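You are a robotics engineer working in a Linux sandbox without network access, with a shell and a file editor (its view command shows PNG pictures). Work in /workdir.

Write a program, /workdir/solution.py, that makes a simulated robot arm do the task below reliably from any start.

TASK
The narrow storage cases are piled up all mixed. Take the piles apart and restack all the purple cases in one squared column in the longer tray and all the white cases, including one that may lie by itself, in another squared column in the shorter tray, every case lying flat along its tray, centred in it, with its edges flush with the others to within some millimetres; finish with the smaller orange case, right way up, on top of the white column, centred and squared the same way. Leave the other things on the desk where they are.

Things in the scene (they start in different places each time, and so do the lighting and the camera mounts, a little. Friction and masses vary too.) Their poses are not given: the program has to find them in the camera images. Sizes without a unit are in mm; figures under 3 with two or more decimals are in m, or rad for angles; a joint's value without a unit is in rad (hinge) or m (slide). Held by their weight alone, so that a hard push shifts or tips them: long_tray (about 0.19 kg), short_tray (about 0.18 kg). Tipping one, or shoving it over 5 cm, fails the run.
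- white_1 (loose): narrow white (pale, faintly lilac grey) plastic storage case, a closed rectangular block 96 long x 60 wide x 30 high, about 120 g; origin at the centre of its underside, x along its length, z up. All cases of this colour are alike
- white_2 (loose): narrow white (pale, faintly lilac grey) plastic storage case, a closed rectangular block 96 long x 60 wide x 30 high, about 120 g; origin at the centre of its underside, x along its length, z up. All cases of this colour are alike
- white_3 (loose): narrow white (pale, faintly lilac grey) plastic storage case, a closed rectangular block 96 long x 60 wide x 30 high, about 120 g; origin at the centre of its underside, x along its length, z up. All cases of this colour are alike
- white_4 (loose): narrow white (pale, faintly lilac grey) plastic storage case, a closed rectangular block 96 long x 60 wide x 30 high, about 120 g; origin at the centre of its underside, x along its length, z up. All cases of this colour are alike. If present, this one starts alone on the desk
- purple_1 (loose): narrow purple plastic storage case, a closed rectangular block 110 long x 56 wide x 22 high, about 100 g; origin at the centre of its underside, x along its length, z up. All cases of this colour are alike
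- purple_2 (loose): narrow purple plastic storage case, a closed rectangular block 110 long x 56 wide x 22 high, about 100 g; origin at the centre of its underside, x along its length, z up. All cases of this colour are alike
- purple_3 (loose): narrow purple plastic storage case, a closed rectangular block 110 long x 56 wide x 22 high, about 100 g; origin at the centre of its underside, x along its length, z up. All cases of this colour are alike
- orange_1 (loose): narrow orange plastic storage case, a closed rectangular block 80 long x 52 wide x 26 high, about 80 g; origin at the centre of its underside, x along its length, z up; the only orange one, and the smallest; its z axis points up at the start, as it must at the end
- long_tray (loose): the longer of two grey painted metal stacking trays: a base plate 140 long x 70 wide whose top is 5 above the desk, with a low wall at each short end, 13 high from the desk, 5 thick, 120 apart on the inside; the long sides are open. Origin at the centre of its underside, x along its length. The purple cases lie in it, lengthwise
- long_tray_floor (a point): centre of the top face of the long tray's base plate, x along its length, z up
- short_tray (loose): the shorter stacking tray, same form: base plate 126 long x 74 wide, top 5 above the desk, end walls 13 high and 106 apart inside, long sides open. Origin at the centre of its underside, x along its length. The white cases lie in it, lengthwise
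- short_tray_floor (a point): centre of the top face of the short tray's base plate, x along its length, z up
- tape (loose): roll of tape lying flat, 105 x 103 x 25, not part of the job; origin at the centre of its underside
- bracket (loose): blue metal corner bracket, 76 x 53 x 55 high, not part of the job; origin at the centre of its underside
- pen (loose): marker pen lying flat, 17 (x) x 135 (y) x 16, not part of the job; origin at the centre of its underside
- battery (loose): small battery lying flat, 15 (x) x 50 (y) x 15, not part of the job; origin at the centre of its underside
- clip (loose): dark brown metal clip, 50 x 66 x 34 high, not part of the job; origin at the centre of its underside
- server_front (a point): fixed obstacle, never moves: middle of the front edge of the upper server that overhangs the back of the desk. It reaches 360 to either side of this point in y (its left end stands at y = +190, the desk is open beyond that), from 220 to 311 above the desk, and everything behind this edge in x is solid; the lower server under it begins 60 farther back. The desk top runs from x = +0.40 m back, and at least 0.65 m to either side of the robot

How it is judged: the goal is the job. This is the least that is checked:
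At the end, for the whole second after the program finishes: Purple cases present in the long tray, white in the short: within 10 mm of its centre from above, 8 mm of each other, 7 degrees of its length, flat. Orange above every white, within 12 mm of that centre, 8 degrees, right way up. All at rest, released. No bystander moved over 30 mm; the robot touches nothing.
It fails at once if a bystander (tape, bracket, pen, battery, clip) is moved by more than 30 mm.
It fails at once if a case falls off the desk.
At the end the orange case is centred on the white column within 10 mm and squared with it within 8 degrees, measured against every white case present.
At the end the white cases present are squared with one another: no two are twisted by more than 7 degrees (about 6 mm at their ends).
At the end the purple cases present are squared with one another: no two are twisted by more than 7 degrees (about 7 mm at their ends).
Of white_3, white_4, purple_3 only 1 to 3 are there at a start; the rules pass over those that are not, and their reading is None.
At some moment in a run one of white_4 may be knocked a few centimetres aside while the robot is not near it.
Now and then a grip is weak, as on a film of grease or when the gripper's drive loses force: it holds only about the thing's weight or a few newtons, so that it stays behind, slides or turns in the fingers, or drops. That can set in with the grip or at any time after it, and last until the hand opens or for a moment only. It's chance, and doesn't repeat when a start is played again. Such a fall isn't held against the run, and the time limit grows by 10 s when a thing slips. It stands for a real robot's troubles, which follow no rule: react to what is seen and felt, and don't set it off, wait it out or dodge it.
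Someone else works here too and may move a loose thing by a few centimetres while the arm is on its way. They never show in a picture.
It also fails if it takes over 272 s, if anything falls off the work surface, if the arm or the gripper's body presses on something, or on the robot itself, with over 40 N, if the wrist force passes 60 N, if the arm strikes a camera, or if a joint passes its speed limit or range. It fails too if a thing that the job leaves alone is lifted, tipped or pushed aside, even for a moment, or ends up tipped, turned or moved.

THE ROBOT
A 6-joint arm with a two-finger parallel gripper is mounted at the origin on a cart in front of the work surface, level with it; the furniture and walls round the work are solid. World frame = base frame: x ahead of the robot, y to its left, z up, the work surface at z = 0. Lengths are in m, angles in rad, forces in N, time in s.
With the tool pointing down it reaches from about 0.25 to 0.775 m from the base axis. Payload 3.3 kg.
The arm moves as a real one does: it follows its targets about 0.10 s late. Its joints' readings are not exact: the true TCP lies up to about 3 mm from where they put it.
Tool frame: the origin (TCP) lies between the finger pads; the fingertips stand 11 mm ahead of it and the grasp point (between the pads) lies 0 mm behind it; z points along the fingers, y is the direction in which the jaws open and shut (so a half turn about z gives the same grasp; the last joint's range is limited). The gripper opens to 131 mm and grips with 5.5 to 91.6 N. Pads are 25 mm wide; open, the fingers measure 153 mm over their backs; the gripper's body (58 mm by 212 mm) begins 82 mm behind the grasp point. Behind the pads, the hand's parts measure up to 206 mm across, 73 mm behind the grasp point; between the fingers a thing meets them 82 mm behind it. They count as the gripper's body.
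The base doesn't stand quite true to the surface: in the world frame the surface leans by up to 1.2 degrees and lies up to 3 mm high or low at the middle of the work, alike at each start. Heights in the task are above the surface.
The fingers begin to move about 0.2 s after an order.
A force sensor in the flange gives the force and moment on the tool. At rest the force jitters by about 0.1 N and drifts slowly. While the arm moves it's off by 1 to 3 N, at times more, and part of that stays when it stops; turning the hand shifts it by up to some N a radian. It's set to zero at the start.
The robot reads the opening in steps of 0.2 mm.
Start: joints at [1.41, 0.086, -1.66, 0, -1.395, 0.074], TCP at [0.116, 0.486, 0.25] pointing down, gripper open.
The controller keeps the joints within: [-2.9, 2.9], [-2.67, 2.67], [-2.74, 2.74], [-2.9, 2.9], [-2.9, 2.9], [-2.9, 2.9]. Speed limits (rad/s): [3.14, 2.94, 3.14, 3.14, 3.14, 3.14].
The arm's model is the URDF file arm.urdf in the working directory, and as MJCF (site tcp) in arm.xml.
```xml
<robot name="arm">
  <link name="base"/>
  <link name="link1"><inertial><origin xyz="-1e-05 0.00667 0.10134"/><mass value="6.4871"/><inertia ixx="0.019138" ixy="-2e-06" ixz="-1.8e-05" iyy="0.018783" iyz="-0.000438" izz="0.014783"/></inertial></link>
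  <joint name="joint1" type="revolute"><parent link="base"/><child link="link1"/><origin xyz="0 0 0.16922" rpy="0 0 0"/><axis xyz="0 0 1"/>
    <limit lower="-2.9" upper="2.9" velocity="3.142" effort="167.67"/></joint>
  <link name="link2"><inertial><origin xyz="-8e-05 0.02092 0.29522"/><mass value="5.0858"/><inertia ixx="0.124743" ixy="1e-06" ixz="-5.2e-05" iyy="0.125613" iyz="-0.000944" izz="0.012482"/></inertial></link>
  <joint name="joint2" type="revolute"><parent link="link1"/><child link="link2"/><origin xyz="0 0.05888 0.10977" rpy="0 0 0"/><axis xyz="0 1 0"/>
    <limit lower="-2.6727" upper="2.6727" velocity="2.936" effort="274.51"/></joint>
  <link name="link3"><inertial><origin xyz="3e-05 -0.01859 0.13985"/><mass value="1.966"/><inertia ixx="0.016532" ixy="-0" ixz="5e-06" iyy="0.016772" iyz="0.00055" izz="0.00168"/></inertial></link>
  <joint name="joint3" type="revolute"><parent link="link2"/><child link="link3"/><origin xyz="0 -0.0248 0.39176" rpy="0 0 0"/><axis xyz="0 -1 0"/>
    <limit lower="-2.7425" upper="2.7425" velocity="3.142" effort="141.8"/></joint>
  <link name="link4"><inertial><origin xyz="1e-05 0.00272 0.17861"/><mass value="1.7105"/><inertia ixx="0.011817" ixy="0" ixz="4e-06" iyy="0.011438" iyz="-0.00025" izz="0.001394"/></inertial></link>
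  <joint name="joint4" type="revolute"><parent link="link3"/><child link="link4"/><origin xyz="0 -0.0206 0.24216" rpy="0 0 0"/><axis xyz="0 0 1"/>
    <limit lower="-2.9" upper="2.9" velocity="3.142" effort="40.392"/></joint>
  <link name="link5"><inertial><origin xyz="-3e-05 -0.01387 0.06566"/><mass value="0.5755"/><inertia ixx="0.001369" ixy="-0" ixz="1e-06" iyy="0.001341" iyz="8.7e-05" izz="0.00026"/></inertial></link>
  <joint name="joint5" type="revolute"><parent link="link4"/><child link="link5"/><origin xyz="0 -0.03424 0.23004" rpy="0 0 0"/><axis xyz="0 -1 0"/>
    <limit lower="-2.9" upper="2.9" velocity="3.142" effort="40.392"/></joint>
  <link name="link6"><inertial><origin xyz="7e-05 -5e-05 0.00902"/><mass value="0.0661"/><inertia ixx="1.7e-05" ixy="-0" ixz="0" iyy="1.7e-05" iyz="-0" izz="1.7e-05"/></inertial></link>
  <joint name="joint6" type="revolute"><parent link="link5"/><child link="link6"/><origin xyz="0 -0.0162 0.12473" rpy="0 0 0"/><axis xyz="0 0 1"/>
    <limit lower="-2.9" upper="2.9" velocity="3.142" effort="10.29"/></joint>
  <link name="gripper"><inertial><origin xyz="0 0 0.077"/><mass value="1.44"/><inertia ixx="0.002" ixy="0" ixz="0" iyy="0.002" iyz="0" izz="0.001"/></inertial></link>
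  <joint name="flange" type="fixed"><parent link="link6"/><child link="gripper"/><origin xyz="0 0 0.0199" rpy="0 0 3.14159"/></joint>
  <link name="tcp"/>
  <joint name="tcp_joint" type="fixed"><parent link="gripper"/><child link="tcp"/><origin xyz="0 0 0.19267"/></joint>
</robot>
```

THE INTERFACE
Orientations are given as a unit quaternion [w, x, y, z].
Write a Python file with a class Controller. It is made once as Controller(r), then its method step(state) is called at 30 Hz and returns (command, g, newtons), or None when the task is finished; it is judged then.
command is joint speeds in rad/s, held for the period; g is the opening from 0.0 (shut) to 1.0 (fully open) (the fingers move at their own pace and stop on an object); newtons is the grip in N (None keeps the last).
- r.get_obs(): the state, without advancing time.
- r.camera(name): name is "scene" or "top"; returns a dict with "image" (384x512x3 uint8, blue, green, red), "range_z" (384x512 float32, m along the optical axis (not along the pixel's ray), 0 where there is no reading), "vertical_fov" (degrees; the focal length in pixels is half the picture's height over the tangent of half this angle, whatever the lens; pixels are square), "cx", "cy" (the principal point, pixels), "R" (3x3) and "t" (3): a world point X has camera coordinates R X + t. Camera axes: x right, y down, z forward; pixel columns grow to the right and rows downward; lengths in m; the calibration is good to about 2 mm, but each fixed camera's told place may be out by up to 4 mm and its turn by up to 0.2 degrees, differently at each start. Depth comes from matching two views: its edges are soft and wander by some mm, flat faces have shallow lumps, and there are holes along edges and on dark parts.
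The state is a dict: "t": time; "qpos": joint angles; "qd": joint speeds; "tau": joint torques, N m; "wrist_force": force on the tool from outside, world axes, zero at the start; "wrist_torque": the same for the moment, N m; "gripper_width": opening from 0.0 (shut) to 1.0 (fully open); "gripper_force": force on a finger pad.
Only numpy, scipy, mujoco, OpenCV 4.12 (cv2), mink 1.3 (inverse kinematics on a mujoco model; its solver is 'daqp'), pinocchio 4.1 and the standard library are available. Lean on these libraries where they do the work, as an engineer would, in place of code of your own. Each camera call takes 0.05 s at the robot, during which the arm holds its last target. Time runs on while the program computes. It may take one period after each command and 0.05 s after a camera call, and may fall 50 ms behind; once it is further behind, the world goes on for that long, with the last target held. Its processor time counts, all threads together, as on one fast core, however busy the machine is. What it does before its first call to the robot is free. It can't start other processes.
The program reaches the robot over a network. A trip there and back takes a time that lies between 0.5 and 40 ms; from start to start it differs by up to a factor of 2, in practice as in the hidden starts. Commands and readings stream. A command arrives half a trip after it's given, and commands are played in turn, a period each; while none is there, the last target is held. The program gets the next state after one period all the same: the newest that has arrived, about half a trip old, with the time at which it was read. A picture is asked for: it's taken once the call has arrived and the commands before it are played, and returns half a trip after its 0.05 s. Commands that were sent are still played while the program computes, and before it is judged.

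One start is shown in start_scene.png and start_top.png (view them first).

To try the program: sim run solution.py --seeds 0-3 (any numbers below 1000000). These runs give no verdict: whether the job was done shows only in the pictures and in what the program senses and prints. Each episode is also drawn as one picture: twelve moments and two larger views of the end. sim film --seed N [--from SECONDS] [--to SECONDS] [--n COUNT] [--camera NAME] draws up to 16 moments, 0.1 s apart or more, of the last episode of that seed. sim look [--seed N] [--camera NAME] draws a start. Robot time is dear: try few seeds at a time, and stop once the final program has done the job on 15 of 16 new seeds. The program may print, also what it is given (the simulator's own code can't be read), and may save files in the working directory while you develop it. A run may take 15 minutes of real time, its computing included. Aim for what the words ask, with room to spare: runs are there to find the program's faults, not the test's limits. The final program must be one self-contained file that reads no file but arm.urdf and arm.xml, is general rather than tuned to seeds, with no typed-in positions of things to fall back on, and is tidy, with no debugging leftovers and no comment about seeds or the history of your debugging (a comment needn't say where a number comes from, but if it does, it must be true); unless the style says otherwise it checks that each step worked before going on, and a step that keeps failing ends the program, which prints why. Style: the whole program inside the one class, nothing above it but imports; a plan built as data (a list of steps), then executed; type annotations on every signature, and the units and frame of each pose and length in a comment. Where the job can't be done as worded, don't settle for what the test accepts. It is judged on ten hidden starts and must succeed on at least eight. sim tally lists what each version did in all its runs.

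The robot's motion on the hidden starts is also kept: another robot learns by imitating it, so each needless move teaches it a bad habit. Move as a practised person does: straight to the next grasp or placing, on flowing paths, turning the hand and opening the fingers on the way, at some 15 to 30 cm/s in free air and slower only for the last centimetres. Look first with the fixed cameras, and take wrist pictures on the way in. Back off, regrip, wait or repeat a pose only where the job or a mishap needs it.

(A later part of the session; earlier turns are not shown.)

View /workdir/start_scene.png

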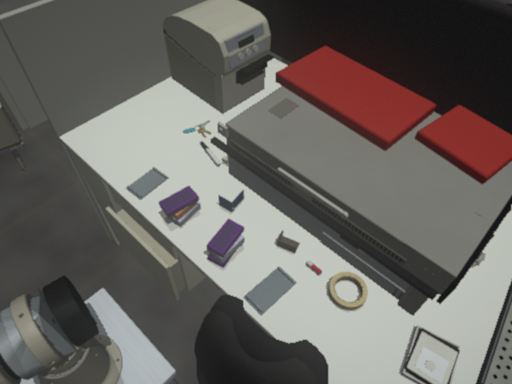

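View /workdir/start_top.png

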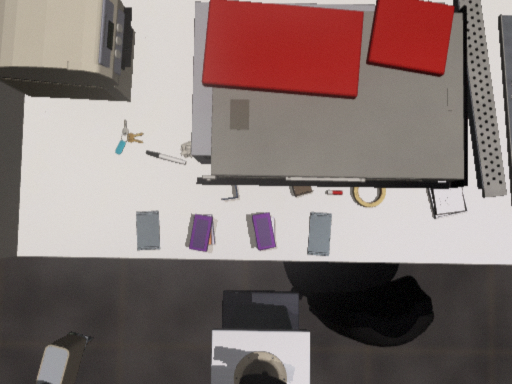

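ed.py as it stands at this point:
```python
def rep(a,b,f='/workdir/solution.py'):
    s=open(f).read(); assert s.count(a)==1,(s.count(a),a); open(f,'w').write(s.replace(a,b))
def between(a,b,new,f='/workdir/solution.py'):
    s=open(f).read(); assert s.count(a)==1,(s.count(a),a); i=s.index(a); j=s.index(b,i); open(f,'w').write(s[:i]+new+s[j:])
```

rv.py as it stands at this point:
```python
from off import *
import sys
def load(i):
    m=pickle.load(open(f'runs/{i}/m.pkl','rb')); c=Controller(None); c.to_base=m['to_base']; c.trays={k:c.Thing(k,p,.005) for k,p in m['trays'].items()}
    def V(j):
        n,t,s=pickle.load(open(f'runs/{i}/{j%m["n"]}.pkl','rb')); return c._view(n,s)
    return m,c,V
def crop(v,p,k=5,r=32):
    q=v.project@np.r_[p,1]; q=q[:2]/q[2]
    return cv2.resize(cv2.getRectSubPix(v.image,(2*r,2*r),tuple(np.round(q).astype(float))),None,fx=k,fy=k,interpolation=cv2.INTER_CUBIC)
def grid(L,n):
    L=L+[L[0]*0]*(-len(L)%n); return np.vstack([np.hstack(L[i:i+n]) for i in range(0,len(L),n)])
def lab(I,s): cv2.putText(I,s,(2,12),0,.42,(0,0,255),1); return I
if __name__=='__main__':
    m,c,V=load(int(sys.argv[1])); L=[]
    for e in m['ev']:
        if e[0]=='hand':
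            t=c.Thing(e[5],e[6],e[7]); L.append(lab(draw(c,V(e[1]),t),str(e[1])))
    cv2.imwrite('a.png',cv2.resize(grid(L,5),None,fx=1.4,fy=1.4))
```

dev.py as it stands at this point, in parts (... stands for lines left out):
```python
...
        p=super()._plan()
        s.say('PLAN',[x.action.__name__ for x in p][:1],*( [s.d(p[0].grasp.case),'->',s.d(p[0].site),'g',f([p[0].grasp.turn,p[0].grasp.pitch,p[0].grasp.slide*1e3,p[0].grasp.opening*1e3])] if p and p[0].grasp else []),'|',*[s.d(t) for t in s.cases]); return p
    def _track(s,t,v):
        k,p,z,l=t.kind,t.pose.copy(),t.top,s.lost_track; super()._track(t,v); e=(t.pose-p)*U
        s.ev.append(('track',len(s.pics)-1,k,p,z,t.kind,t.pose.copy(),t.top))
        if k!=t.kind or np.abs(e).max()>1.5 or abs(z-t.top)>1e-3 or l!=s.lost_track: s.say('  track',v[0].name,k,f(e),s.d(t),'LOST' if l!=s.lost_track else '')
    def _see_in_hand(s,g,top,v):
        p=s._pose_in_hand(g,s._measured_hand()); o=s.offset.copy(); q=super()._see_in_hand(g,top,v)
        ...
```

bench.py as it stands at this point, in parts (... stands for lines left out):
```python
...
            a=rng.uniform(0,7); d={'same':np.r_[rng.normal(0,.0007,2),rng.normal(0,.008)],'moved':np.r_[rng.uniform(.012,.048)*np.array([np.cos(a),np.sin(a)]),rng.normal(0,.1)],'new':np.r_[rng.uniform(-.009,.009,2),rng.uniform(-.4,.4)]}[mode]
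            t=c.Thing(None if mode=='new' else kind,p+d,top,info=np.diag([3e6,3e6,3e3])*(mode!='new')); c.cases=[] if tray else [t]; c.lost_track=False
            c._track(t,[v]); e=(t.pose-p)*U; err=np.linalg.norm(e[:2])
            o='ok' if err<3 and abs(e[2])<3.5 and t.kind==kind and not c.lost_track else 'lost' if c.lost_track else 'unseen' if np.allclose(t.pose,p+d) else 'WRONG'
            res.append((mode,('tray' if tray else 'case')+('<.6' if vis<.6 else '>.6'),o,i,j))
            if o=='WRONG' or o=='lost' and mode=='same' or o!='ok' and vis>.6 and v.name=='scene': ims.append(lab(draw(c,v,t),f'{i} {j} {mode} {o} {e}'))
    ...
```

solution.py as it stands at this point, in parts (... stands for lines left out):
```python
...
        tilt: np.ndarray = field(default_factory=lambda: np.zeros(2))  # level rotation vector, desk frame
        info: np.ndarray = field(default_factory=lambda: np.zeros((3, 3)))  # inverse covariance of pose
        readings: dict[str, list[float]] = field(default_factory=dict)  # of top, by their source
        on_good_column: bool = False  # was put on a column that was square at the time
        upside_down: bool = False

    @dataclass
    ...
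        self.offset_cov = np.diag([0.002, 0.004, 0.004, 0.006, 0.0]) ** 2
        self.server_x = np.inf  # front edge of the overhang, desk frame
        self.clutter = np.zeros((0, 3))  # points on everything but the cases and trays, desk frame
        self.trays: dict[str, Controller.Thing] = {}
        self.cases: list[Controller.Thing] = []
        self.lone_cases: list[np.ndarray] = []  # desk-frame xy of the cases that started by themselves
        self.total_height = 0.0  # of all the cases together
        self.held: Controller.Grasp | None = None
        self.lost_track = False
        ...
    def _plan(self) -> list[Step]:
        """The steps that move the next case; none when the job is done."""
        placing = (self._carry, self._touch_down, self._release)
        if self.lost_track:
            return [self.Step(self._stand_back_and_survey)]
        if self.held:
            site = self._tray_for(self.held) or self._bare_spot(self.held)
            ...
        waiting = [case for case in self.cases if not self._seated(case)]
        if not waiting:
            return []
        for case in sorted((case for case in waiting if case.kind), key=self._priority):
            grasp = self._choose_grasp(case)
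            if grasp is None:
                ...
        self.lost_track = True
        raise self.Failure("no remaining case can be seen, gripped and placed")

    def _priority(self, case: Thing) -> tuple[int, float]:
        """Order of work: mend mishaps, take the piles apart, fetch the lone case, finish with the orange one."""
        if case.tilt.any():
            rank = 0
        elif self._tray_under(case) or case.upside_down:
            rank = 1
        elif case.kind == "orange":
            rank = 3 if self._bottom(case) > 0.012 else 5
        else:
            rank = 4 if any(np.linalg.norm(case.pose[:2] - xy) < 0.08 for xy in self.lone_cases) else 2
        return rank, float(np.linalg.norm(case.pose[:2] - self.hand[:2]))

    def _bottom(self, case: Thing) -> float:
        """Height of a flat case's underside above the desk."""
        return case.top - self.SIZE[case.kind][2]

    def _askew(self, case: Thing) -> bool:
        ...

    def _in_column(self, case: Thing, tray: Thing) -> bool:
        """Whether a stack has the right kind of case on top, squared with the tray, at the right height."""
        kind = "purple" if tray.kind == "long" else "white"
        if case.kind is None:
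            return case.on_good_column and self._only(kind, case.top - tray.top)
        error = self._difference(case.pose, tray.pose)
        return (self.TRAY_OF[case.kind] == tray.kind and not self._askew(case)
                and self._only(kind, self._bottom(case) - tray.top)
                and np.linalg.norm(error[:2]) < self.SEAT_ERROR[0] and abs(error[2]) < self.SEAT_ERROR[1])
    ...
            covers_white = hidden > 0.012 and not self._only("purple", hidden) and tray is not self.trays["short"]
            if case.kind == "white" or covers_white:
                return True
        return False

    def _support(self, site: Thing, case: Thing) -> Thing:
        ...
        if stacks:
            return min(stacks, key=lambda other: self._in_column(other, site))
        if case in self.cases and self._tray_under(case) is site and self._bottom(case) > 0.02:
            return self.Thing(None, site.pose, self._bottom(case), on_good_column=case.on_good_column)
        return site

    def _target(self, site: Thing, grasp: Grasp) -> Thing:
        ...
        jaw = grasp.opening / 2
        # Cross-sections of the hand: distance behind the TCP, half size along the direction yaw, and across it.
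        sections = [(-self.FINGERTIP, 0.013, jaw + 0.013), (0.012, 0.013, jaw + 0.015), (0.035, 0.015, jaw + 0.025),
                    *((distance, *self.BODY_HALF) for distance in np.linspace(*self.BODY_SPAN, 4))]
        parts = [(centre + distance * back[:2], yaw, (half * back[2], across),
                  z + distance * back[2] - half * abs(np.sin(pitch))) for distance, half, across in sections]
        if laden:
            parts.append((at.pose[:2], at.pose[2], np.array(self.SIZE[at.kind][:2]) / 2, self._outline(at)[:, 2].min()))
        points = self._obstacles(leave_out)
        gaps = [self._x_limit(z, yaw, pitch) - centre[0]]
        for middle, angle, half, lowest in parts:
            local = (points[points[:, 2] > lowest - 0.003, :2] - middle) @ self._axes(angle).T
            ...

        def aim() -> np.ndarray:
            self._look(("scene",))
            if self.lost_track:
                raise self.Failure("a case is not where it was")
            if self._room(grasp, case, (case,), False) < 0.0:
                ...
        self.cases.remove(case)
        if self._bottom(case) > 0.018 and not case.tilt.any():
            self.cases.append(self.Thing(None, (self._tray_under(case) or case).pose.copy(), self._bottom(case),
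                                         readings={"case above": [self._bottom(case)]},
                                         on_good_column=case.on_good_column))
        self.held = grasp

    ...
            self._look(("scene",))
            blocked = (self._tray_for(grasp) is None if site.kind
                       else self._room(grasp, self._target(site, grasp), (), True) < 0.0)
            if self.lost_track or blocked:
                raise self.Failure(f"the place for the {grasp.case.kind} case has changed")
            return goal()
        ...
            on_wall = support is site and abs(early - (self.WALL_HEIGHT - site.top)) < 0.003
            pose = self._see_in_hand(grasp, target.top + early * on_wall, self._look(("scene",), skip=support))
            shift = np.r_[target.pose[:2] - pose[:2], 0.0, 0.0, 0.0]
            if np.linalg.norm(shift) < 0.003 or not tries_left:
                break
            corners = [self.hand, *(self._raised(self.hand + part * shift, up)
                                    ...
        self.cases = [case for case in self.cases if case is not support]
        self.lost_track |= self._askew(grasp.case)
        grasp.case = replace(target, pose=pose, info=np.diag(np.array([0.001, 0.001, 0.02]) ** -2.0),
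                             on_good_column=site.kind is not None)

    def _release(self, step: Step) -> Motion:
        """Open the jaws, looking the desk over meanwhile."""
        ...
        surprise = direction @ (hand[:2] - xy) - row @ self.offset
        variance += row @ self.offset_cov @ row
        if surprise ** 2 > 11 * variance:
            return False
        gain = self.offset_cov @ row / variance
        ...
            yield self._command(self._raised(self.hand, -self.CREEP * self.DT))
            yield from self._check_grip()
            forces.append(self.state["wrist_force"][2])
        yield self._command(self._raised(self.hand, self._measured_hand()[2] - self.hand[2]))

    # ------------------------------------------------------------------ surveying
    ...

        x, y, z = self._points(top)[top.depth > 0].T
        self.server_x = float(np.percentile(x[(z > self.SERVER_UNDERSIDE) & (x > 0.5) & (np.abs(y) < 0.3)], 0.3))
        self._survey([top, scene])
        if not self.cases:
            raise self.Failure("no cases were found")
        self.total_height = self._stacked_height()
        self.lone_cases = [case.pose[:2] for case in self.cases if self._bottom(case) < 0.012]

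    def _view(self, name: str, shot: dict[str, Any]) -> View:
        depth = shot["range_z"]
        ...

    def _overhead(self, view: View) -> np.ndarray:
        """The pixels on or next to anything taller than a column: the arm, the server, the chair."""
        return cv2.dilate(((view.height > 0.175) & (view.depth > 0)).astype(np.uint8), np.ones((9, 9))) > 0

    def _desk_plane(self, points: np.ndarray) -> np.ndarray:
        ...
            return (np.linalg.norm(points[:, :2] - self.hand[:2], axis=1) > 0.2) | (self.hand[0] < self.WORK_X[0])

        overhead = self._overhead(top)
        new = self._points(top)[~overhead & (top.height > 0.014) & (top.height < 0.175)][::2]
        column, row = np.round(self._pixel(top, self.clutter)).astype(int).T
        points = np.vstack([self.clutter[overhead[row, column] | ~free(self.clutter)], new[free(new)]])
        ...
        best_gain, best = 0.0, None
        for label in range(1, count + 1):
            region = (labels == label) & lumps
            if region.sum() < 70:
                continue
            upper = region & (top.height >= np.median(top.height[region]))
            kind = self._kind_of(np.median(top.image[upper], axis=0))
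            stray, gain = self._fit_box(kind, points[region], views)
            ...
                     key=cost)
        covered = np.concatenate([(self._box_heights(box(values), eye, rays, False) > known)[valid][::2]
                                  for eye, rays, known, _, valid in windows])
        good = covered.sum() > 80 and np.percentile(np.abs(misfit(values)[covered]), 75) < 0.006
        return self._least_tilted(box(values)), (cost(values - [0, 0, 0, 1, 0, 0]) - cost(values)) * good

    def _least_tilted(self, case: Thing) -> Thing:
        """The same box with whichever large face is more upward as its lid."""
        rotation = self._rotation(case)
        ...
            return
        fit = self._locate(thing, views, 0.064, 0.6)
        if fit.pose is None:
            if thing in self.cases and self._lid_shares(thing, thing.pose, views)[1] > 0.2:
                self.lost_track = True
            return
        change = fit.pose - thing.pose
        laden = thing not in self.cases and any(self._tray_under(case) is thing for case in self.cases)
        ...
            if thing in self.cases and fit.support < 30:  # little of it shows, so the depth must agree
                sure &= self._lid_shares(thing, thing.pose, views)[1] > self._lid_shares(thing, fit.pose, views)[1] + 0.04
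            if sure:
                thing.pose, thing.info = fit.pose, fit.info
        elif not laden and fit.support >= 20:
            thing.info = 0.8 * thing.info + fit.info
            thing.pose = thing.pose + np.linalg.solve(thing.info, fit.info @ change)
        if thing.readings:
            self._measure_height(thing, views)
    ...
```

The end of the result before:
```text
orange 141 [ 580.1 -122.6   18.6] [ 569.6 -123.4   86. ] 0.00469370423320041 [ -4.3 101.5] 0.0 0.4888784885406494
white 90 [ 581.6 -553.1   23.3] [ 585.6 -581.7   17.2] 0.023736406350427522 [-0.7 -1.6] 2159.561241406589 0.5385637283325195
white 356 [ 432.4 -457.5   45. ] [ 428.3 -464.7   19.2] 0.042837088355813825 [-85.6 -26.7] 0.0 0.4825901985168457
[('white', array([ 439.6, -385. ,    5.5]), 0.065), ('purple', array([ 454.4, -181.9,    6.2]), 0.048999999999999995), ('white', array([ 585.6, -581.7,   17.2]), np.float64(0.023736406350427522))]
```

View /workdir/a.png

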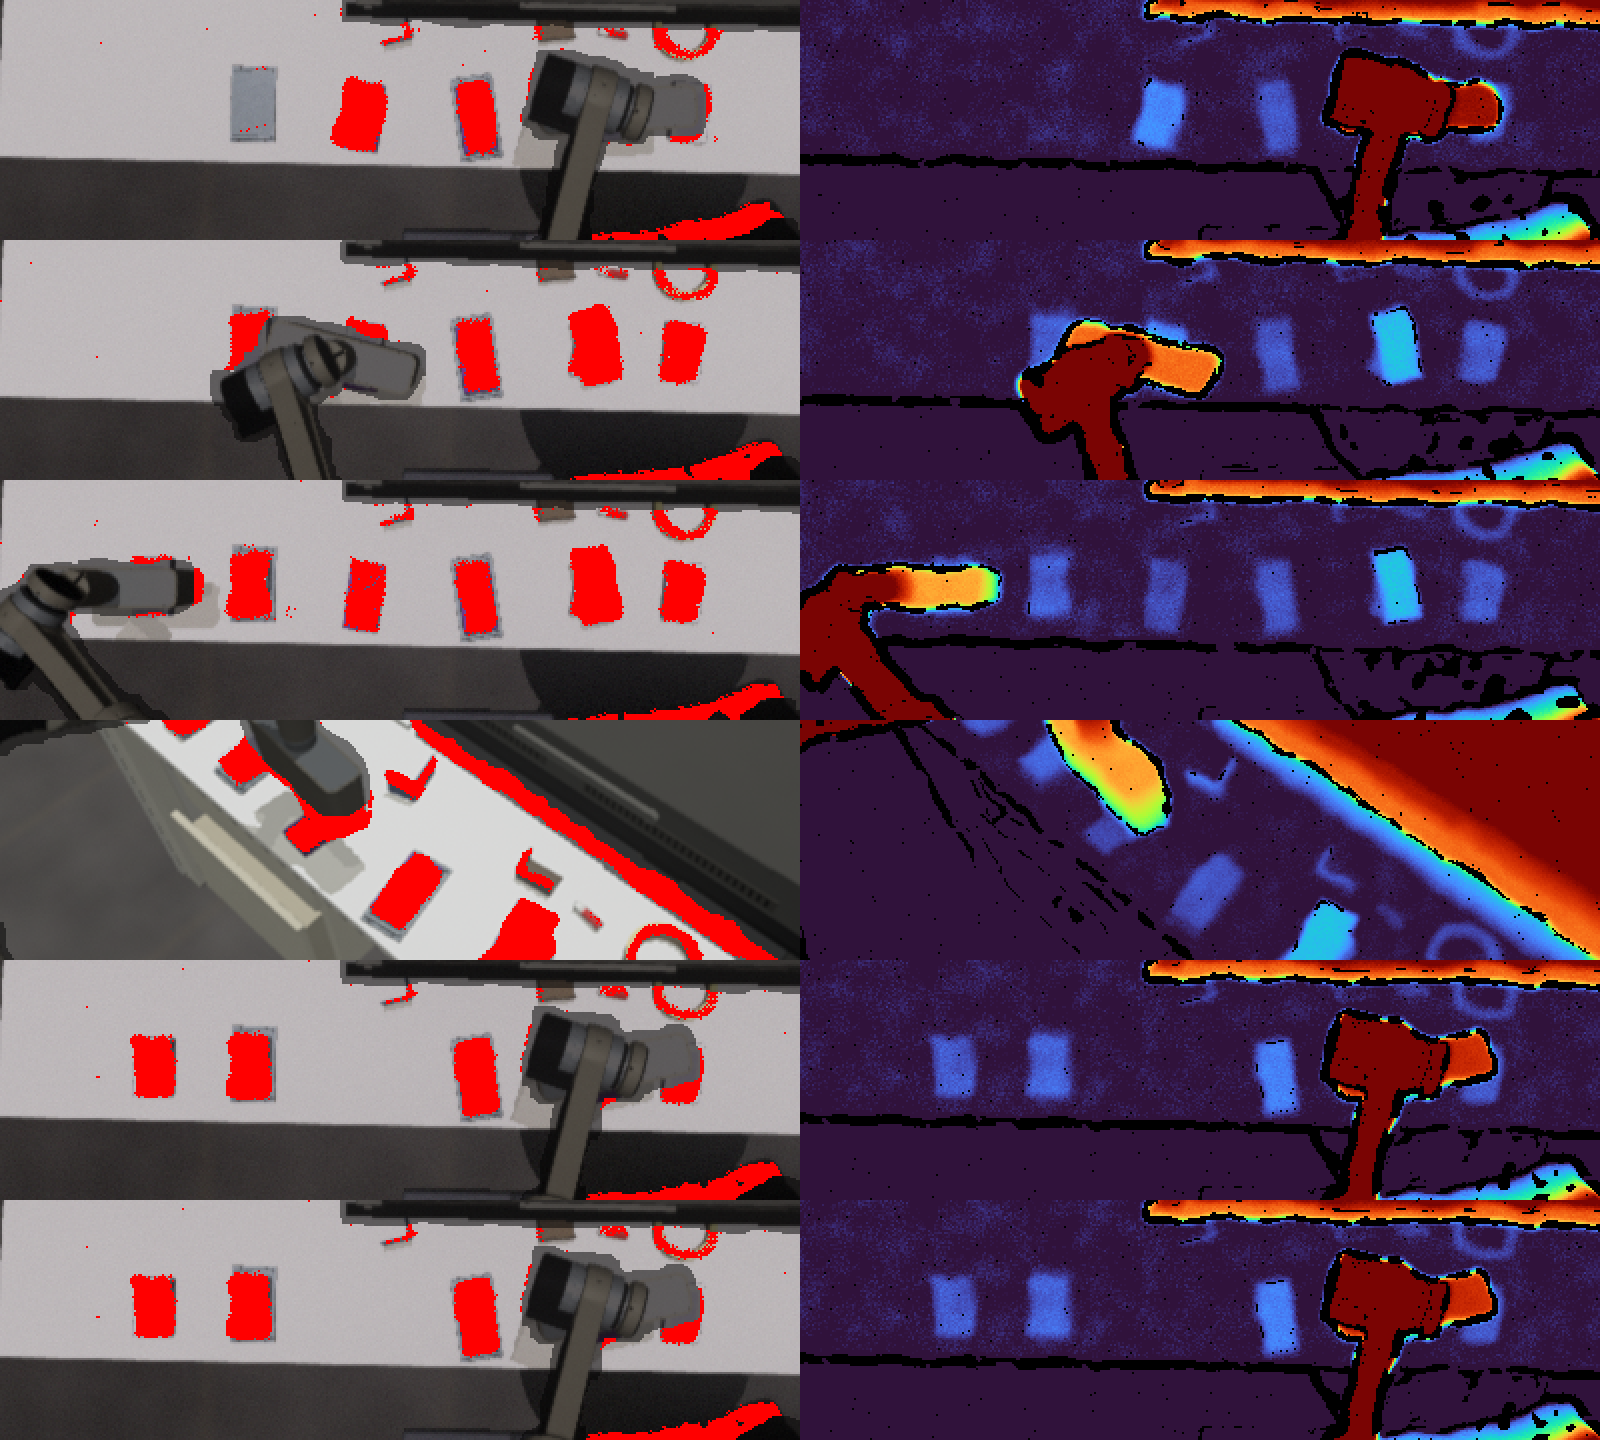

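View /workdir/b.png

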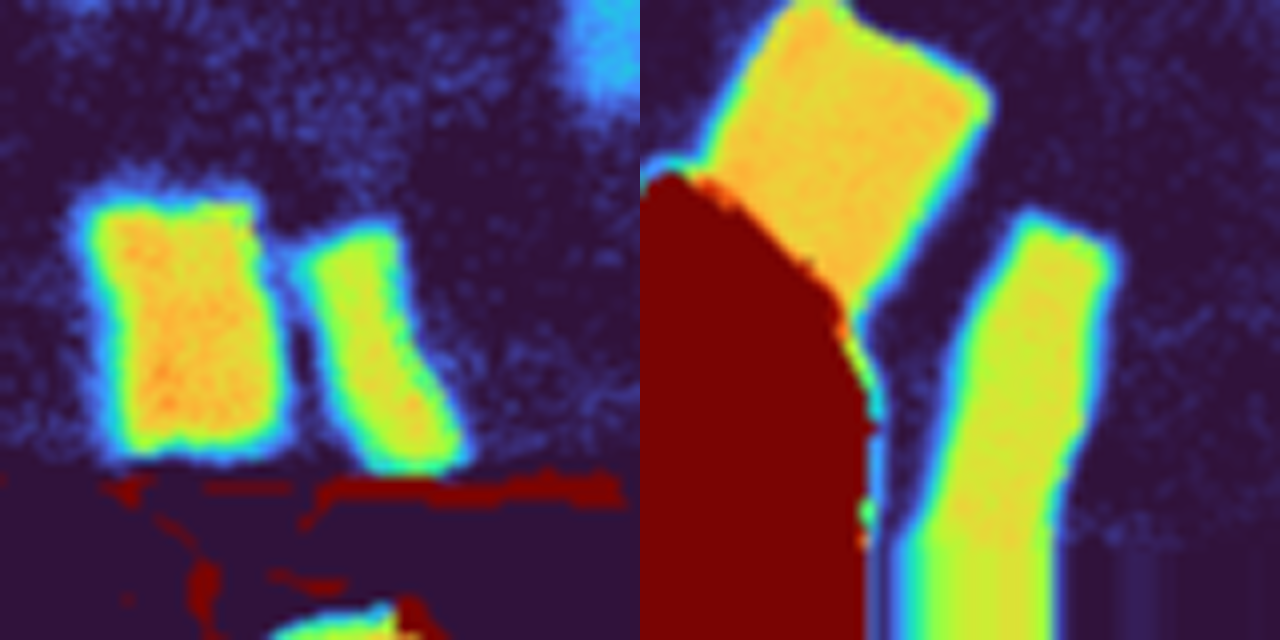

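```bash
cd /workdir; python - <<'E'
from ed import *
rep("        on_good_column: bool = False  # was put on a column that was square at the time\n","        missing: bool = False  # the last picture of its place showed it gone\n")
rep("self._bottom(case), on_good_column=case.on_good_column)\n        return site","self._bottom(case))\n        return site")
rep("return case.on_good_column and self._only(kind, case.top - tray.top)","return False")
rep('''        kind = "purple" if tray.kind == "long" else "white"
        if case.kind is None:
            return False
''','''        if case.kind is None:
            return False
        kind = "purple" if tray.kind == "long" else "white"
''')
rep('''readings={"case above": [self._bottom(case)]},
                                         on_good_column=case.on_good_column))''','''readings={"case above": [self._bottom(case)]}))''')
rep('''** -2.0),
                             on_good_column=site.kind is not None)''','''** -2.0))''')
between("    def _priority(","    def _bottom(",'''    def _priority(self, case: Thing) -> tuple[int, float]:
        """Order of work: mishaps; the lone case, which frees desk space; the piles; the orange case."""
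        if case.tilt.any():
            rank = 0
        elif self._tray_under(case) or case.upside_down:
            rank = 1
        elif case.kind == "orange":
            rank = 5
        elif case.kind == "white":
            rank = 2 if self._bottom(case) < 0.012 else 3
        else:
            rank = 4
        return rank, float(np.linalg.norm(case.pose[:2] - self.hand[:2]))

''')
rep("        self.lone_cases: list[np.ndarray] = []  # desk-frame xy of the cases that started by themselves\n","")
rep("        self.lone_cases = [case.pose[:2] for case in self.cases if self._bottom(case) < 0.012]\n","        self.bystanders = self.clutter\n")
rep("        self.trays: dict[str, Controller.Thing] = {}\n","        self.bystanders = np.zeros((0, 3))  # the clutter as it was at the start\n        self.chair = np.zeros((0, 3))  # points on the chair in front of the desk, desk frame\n        self.trays: dict[str, Controller.Thing] = {}\n")
rep("        self._survey([top, scene])\n        if not","        self.chair = np.c_[x, y, z][(z > 0.03) & (x > 0.18) & (x < self.WORK_X[0]) & (y < 0.0)][::4]\n        self._survey([top, scene])\n        if not")
rep("        points = self._obstacles(leave_out)\n        gaps","        points = np.vstack([self._obstacles(leave_out), self.chair])\n        gaps")
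rep("np.linspace(*self.BODY_SPAN, 4))]","np.linspace(*self.BODY_SPAN, 4)),\n                    *((distance, 0.05, 0.05) for distance in (0.24, self.WRIST_SETBACK))]")
# missing
rep('''            if thing in self.cases and self._lid_shares(thing, thing.pose, views)[1] > 0.2:
                self.lost_track = True
''','''            thing.missing |= thing in self.cases and self._lid_shares(thing, thing.pose, views)[1] > 0.2
''')
rep('''            if sure:
                thing.pose, thing.info = fit.pose, fit.info
        elif not laden and fit.support >= 20:
''','''            if sure:
                thing.pose, thing.info, thing.missing = fit.pose, fit.info, False
                if thing in self.cases:
                    self._measure_height(thing, views)
            return
        thing.missing = False
        if not laden and fit.support >= 20:
''')
rep("        if self.lost_track:\n            return [self.Step(self._stand","        if self._needs_survey():\n            return [self.Step(self._stand")
rep("for case in waiting if case.kind)","for case in waiting if case.kind and not case.missing)")
rep("    def _priority(",'''    def _needs_survey(self) -> bool:
        """Whether a case may have fallen; one gone from the bare desk has only slid, and will show up nearby."""
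        return self.lost_track or any(case.missing and case.top > 0.032 for case in self.cases)

    def _priority(''')
rep("            if self.lost_track:\n                raise self.Failure(\"a case is not","            if self._needs_survey() or case.missing:\n                raise self.Failure(\"a case is not")
rep("if self.lost_track or blocked:","if self._needs_survey() or blocked:")
# clutter
rep("np.ones((9, 9))) > 0","np.ones((13, 13))) > 0")
rep("        new = self._points(top)[~overhead & (top.height > 0.014) & (top.height < 0.175)][::2]","        raised = ndimage.binary_opening((top.height > 0.015) & (top.height < 0.175) & ~overhead, np.ones((2, 2)))\n        new = self._points(top)[raised][::2]")
rep("            if region.sum() < 70:\n                continue\n","""            apart = np.linalg.norm(points[region][:, None, :2] - self.bystanders[:, :2], axis=2).min(axis=1, initial=1.0)
            region[region] = apart > 0.012
            if region.sum() < 70:
                continue
""")
between("        good = covered.sum()","    def _least_tilted",'''        without = values - [0.0, 0.0, 0.0, 1.0, 0.0, 0.0]  # sunk out of sight
        before, after = (np.abs(misfit(each)[covered]).sum() for each in (without, values))
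        gain = cost(without) - cost(values) if covered.sum() > 80 and after < 0.4 * before else 0.0
        return self._least_tilted(box(values)), gain

''')
rep("yield self._command(self._raised(self.hand, self._measured_hand()[2] - self.hand[2]))","yield self._command(self._raised(self.hand, self._measured_hand()[2] - self.hand[2] + 0.0007))")
rep("np.linalg.norm(shift) < 0.003 or","np.linalg.norm(shift) < 0.0035 or")
rep("l=t.kind,t.pose.copy(),t.top,s.lost_track","l=t.kind,t.pose.copy(),t.top,t.missing",'/workdir/dev.py')
rep("or l!=s.lost_track: s.say('  track',v[0].name,k,f(e),s.d(t),'LOST' if l!=s.lost_track else '')","or l!=t.missing: s.say('  track',v[0].name,k,f(e),s.d(t),'MISSING' if t.missing else '')",'/workdir/dev.py')
rep("not c.lost_track else 'lost' if c.lost_track","not t.missing else 'lost' if t.missing",'/workdir/bench.py')
E
cat > st.py <<'E'
from rv import *
def survey(i,j,held=0):
    m,c,V=load(i); d={(n,0):pickle.load(open(f'runs/{i}/{k}.pkl','rb'))[2] for k,n in enumerate(('top','scene'))}
    c.r=R(d); c._first_look(); c.trays={k:c.Thing(k,p,.005) for k,p in m['trays'].items()}; c.total_height-=held
    vs=[V(j),V(j+1)]; c.hand=np.array([.3,.08,.19,0,0]); ob=c._fit_box
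    def fb(kind,l,v):
        t=time.time(); r=ob(kind,l,v); print('  box',kind,len(l),r[0].pose*U,round(r[0].top,4),r[0].tilt*57.3,round(r[1]),round(time.time()-t,2)); return r
    c._fit_box=fb; c._survey(vs)
    for t in c.cases: print(t.kind,t.pose*U,round(t.top,4),t.tilt*57.3,t.upside_down)
    L=[]
    for v in vs:
        I=cv2.resize(v.image,None,fx=5,fy=5,interpolation=cv2.INTER_CUBIC)
        for t in c.cases:
            P=(np.array([[a,b,z] for a in(-.5,.5) for b in(-.5,.5) for z in(-.5,.5)])*c.SIZE[t.kind])@c._rotation(t).T+np.r_[t.pose[:2],t.top-c.SIZE[t.kind][2]/2]
            for q in c._pixel(v,P): cv2.circle(I,tuple(((q+.5)*5).astype(int)),2,(0,255,0),-1)
        L.append(I[900:1400,350:2250] if v.name=='top' else I[650:1920,400:2300])
    cv2.imwrite('a.png',np.vstack(L)); return c
if __name__=='__main__':
    c=survey(int(sys.argv[1]),int(sys.argv[2]),float(sys.argv[3]))
    p=c._plan(); g=p[0].grasp; print(g.case.kind,g.turn,g.pitch,g.slide,g.rise,g.opening,p[0].site.pose,c._hand_pose(g,g.case).round(3).tolist(),c._hand_pose(g,c._target(p[0].site,g)).round(3).tolist())
E
python st.py 8 46 0; sim run dev.py --seeds 5,6,8,9 2>&1 | tail -40
```

View /workdir/a.png

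```text
  box white 370 [ 427.6 -464.3   14.3] 0.0431 [-86.7 -21.7] 1980 0.43
white [ 439.5 -385.     5.6] 0.065 [0. 0.] False
purple [ 454.3 -181.9    6.3] 0.049 [0. 0.] False
orange [465.3 149.9   4.7] 0.026 [0. 0.] False
white [ 427.6 -464.3   14.3] 0.0431 [-86.7 -21.7] False
seed 5: ran (73.32 s, 0.27 s of it while the program computed)
  peaks (forces smoothed over 0.04 s; joint_speed as a share of its limit): {'wrist_N': 29.7, 'joint_speed': 0.26}; upsets: ['white_4 knocked at 25.3 s']
  printed:
    25.8 s: a case is not where it was
    Column with purple on top: 71 mm high, 0.6 mm and 0.1 degrees off its tray
    Column with orange on top: 151 mm high, 1.2 mm and 0.1 degrees off its tray
    run 9
seed 6: ran (77.08 s, 0.2 s of it while the program computed)
  peaks (forces smoothed over 0.04 s; joint_speed as a share of its limit): {'wrist_N': 24.59, 'joint_speed': 0.38}; upsets: ['white_4 knocked at 11.9 s']
  printed:
    16.7 s: the place for the white case has changed
    Column with purple on top: 71 mm high, 1.5 mm and 0.1 degrees off its tray
    Column with orange on top: 151 mm high, 1.2 mm and 0.8 degrees off its tray
    run 10
seed 8: ran (81.08 s, 0.2 s of it while the program computed)
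  peaks (forces smoothed over 0.04 s; joint_speed as a share of its limit): {'wrist_N': 21.4, 'joint_speed': 0.24}; upsets: ['short_tray was moved 16 mm at 5.5 s', 'white_4 knocked at 26.5 s']
  printed:
    29.8 s: the short tray is not ready any more
    Column with purple on top: 71 mm high, 2.5 mm and 0.4 degrees off its tray
    Column with orange on top: 151 mm high, 2.0 mm and 0.0 degrees off its tray
    run 12
seed 9: ran (67.26 s, 0.18 s of it while the program computed)
  peaks (forces smoothed over 0.04 s; joint_speed as a share of its limit): {'wrist_N': 25.37, 'joint_speed': 0.26}; upsets: ['short_tray was moved 22 mm at 5.4 s', 'white_4 knocked at 44.5 s']
  printed:
    14.0 s: the place for the white case has changed
    46.8 s: the orange case slipped and stayed behind
    Column with purple on top: 49 mm high, 1.4 mm and 0.1 degrees off its tray
    Column with orange on top: 121 mm high, 2.6 mm and 0.0 degrees off its tray
    run 11
seed 5 drawn, picture: /workdir/pics/film_27_5.png
seed 6 drawn, picture: /workdir/pics/film_27_6.png
seed 8 drawn, picture: /workdir/pics/film_27_8.png
seed 9 drawn, picture: /workdir/pics/film_27_9.png
4 run
Traceback (most recent call last):
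  File "/workdir/st.py", line 20, in <module>
    p=c._plan(); g=p[0].grasp; print(g.case.kind,g.turn,g.pitch,g.slide,g.rise,g.opening,p[0].site.pose,c._hand_pose(g,g.case).round(3).tolist(),c._hand_pose(g,c._target(p[0].site,g)).round(3).tolist())
  File "/workdir/solution.py", line 199, in _plan
    raise self.Failure("no remaining case can be seen, gripped and placed")
solution.Controller.Failure: no remaining case can be seen, gripped and placed
```

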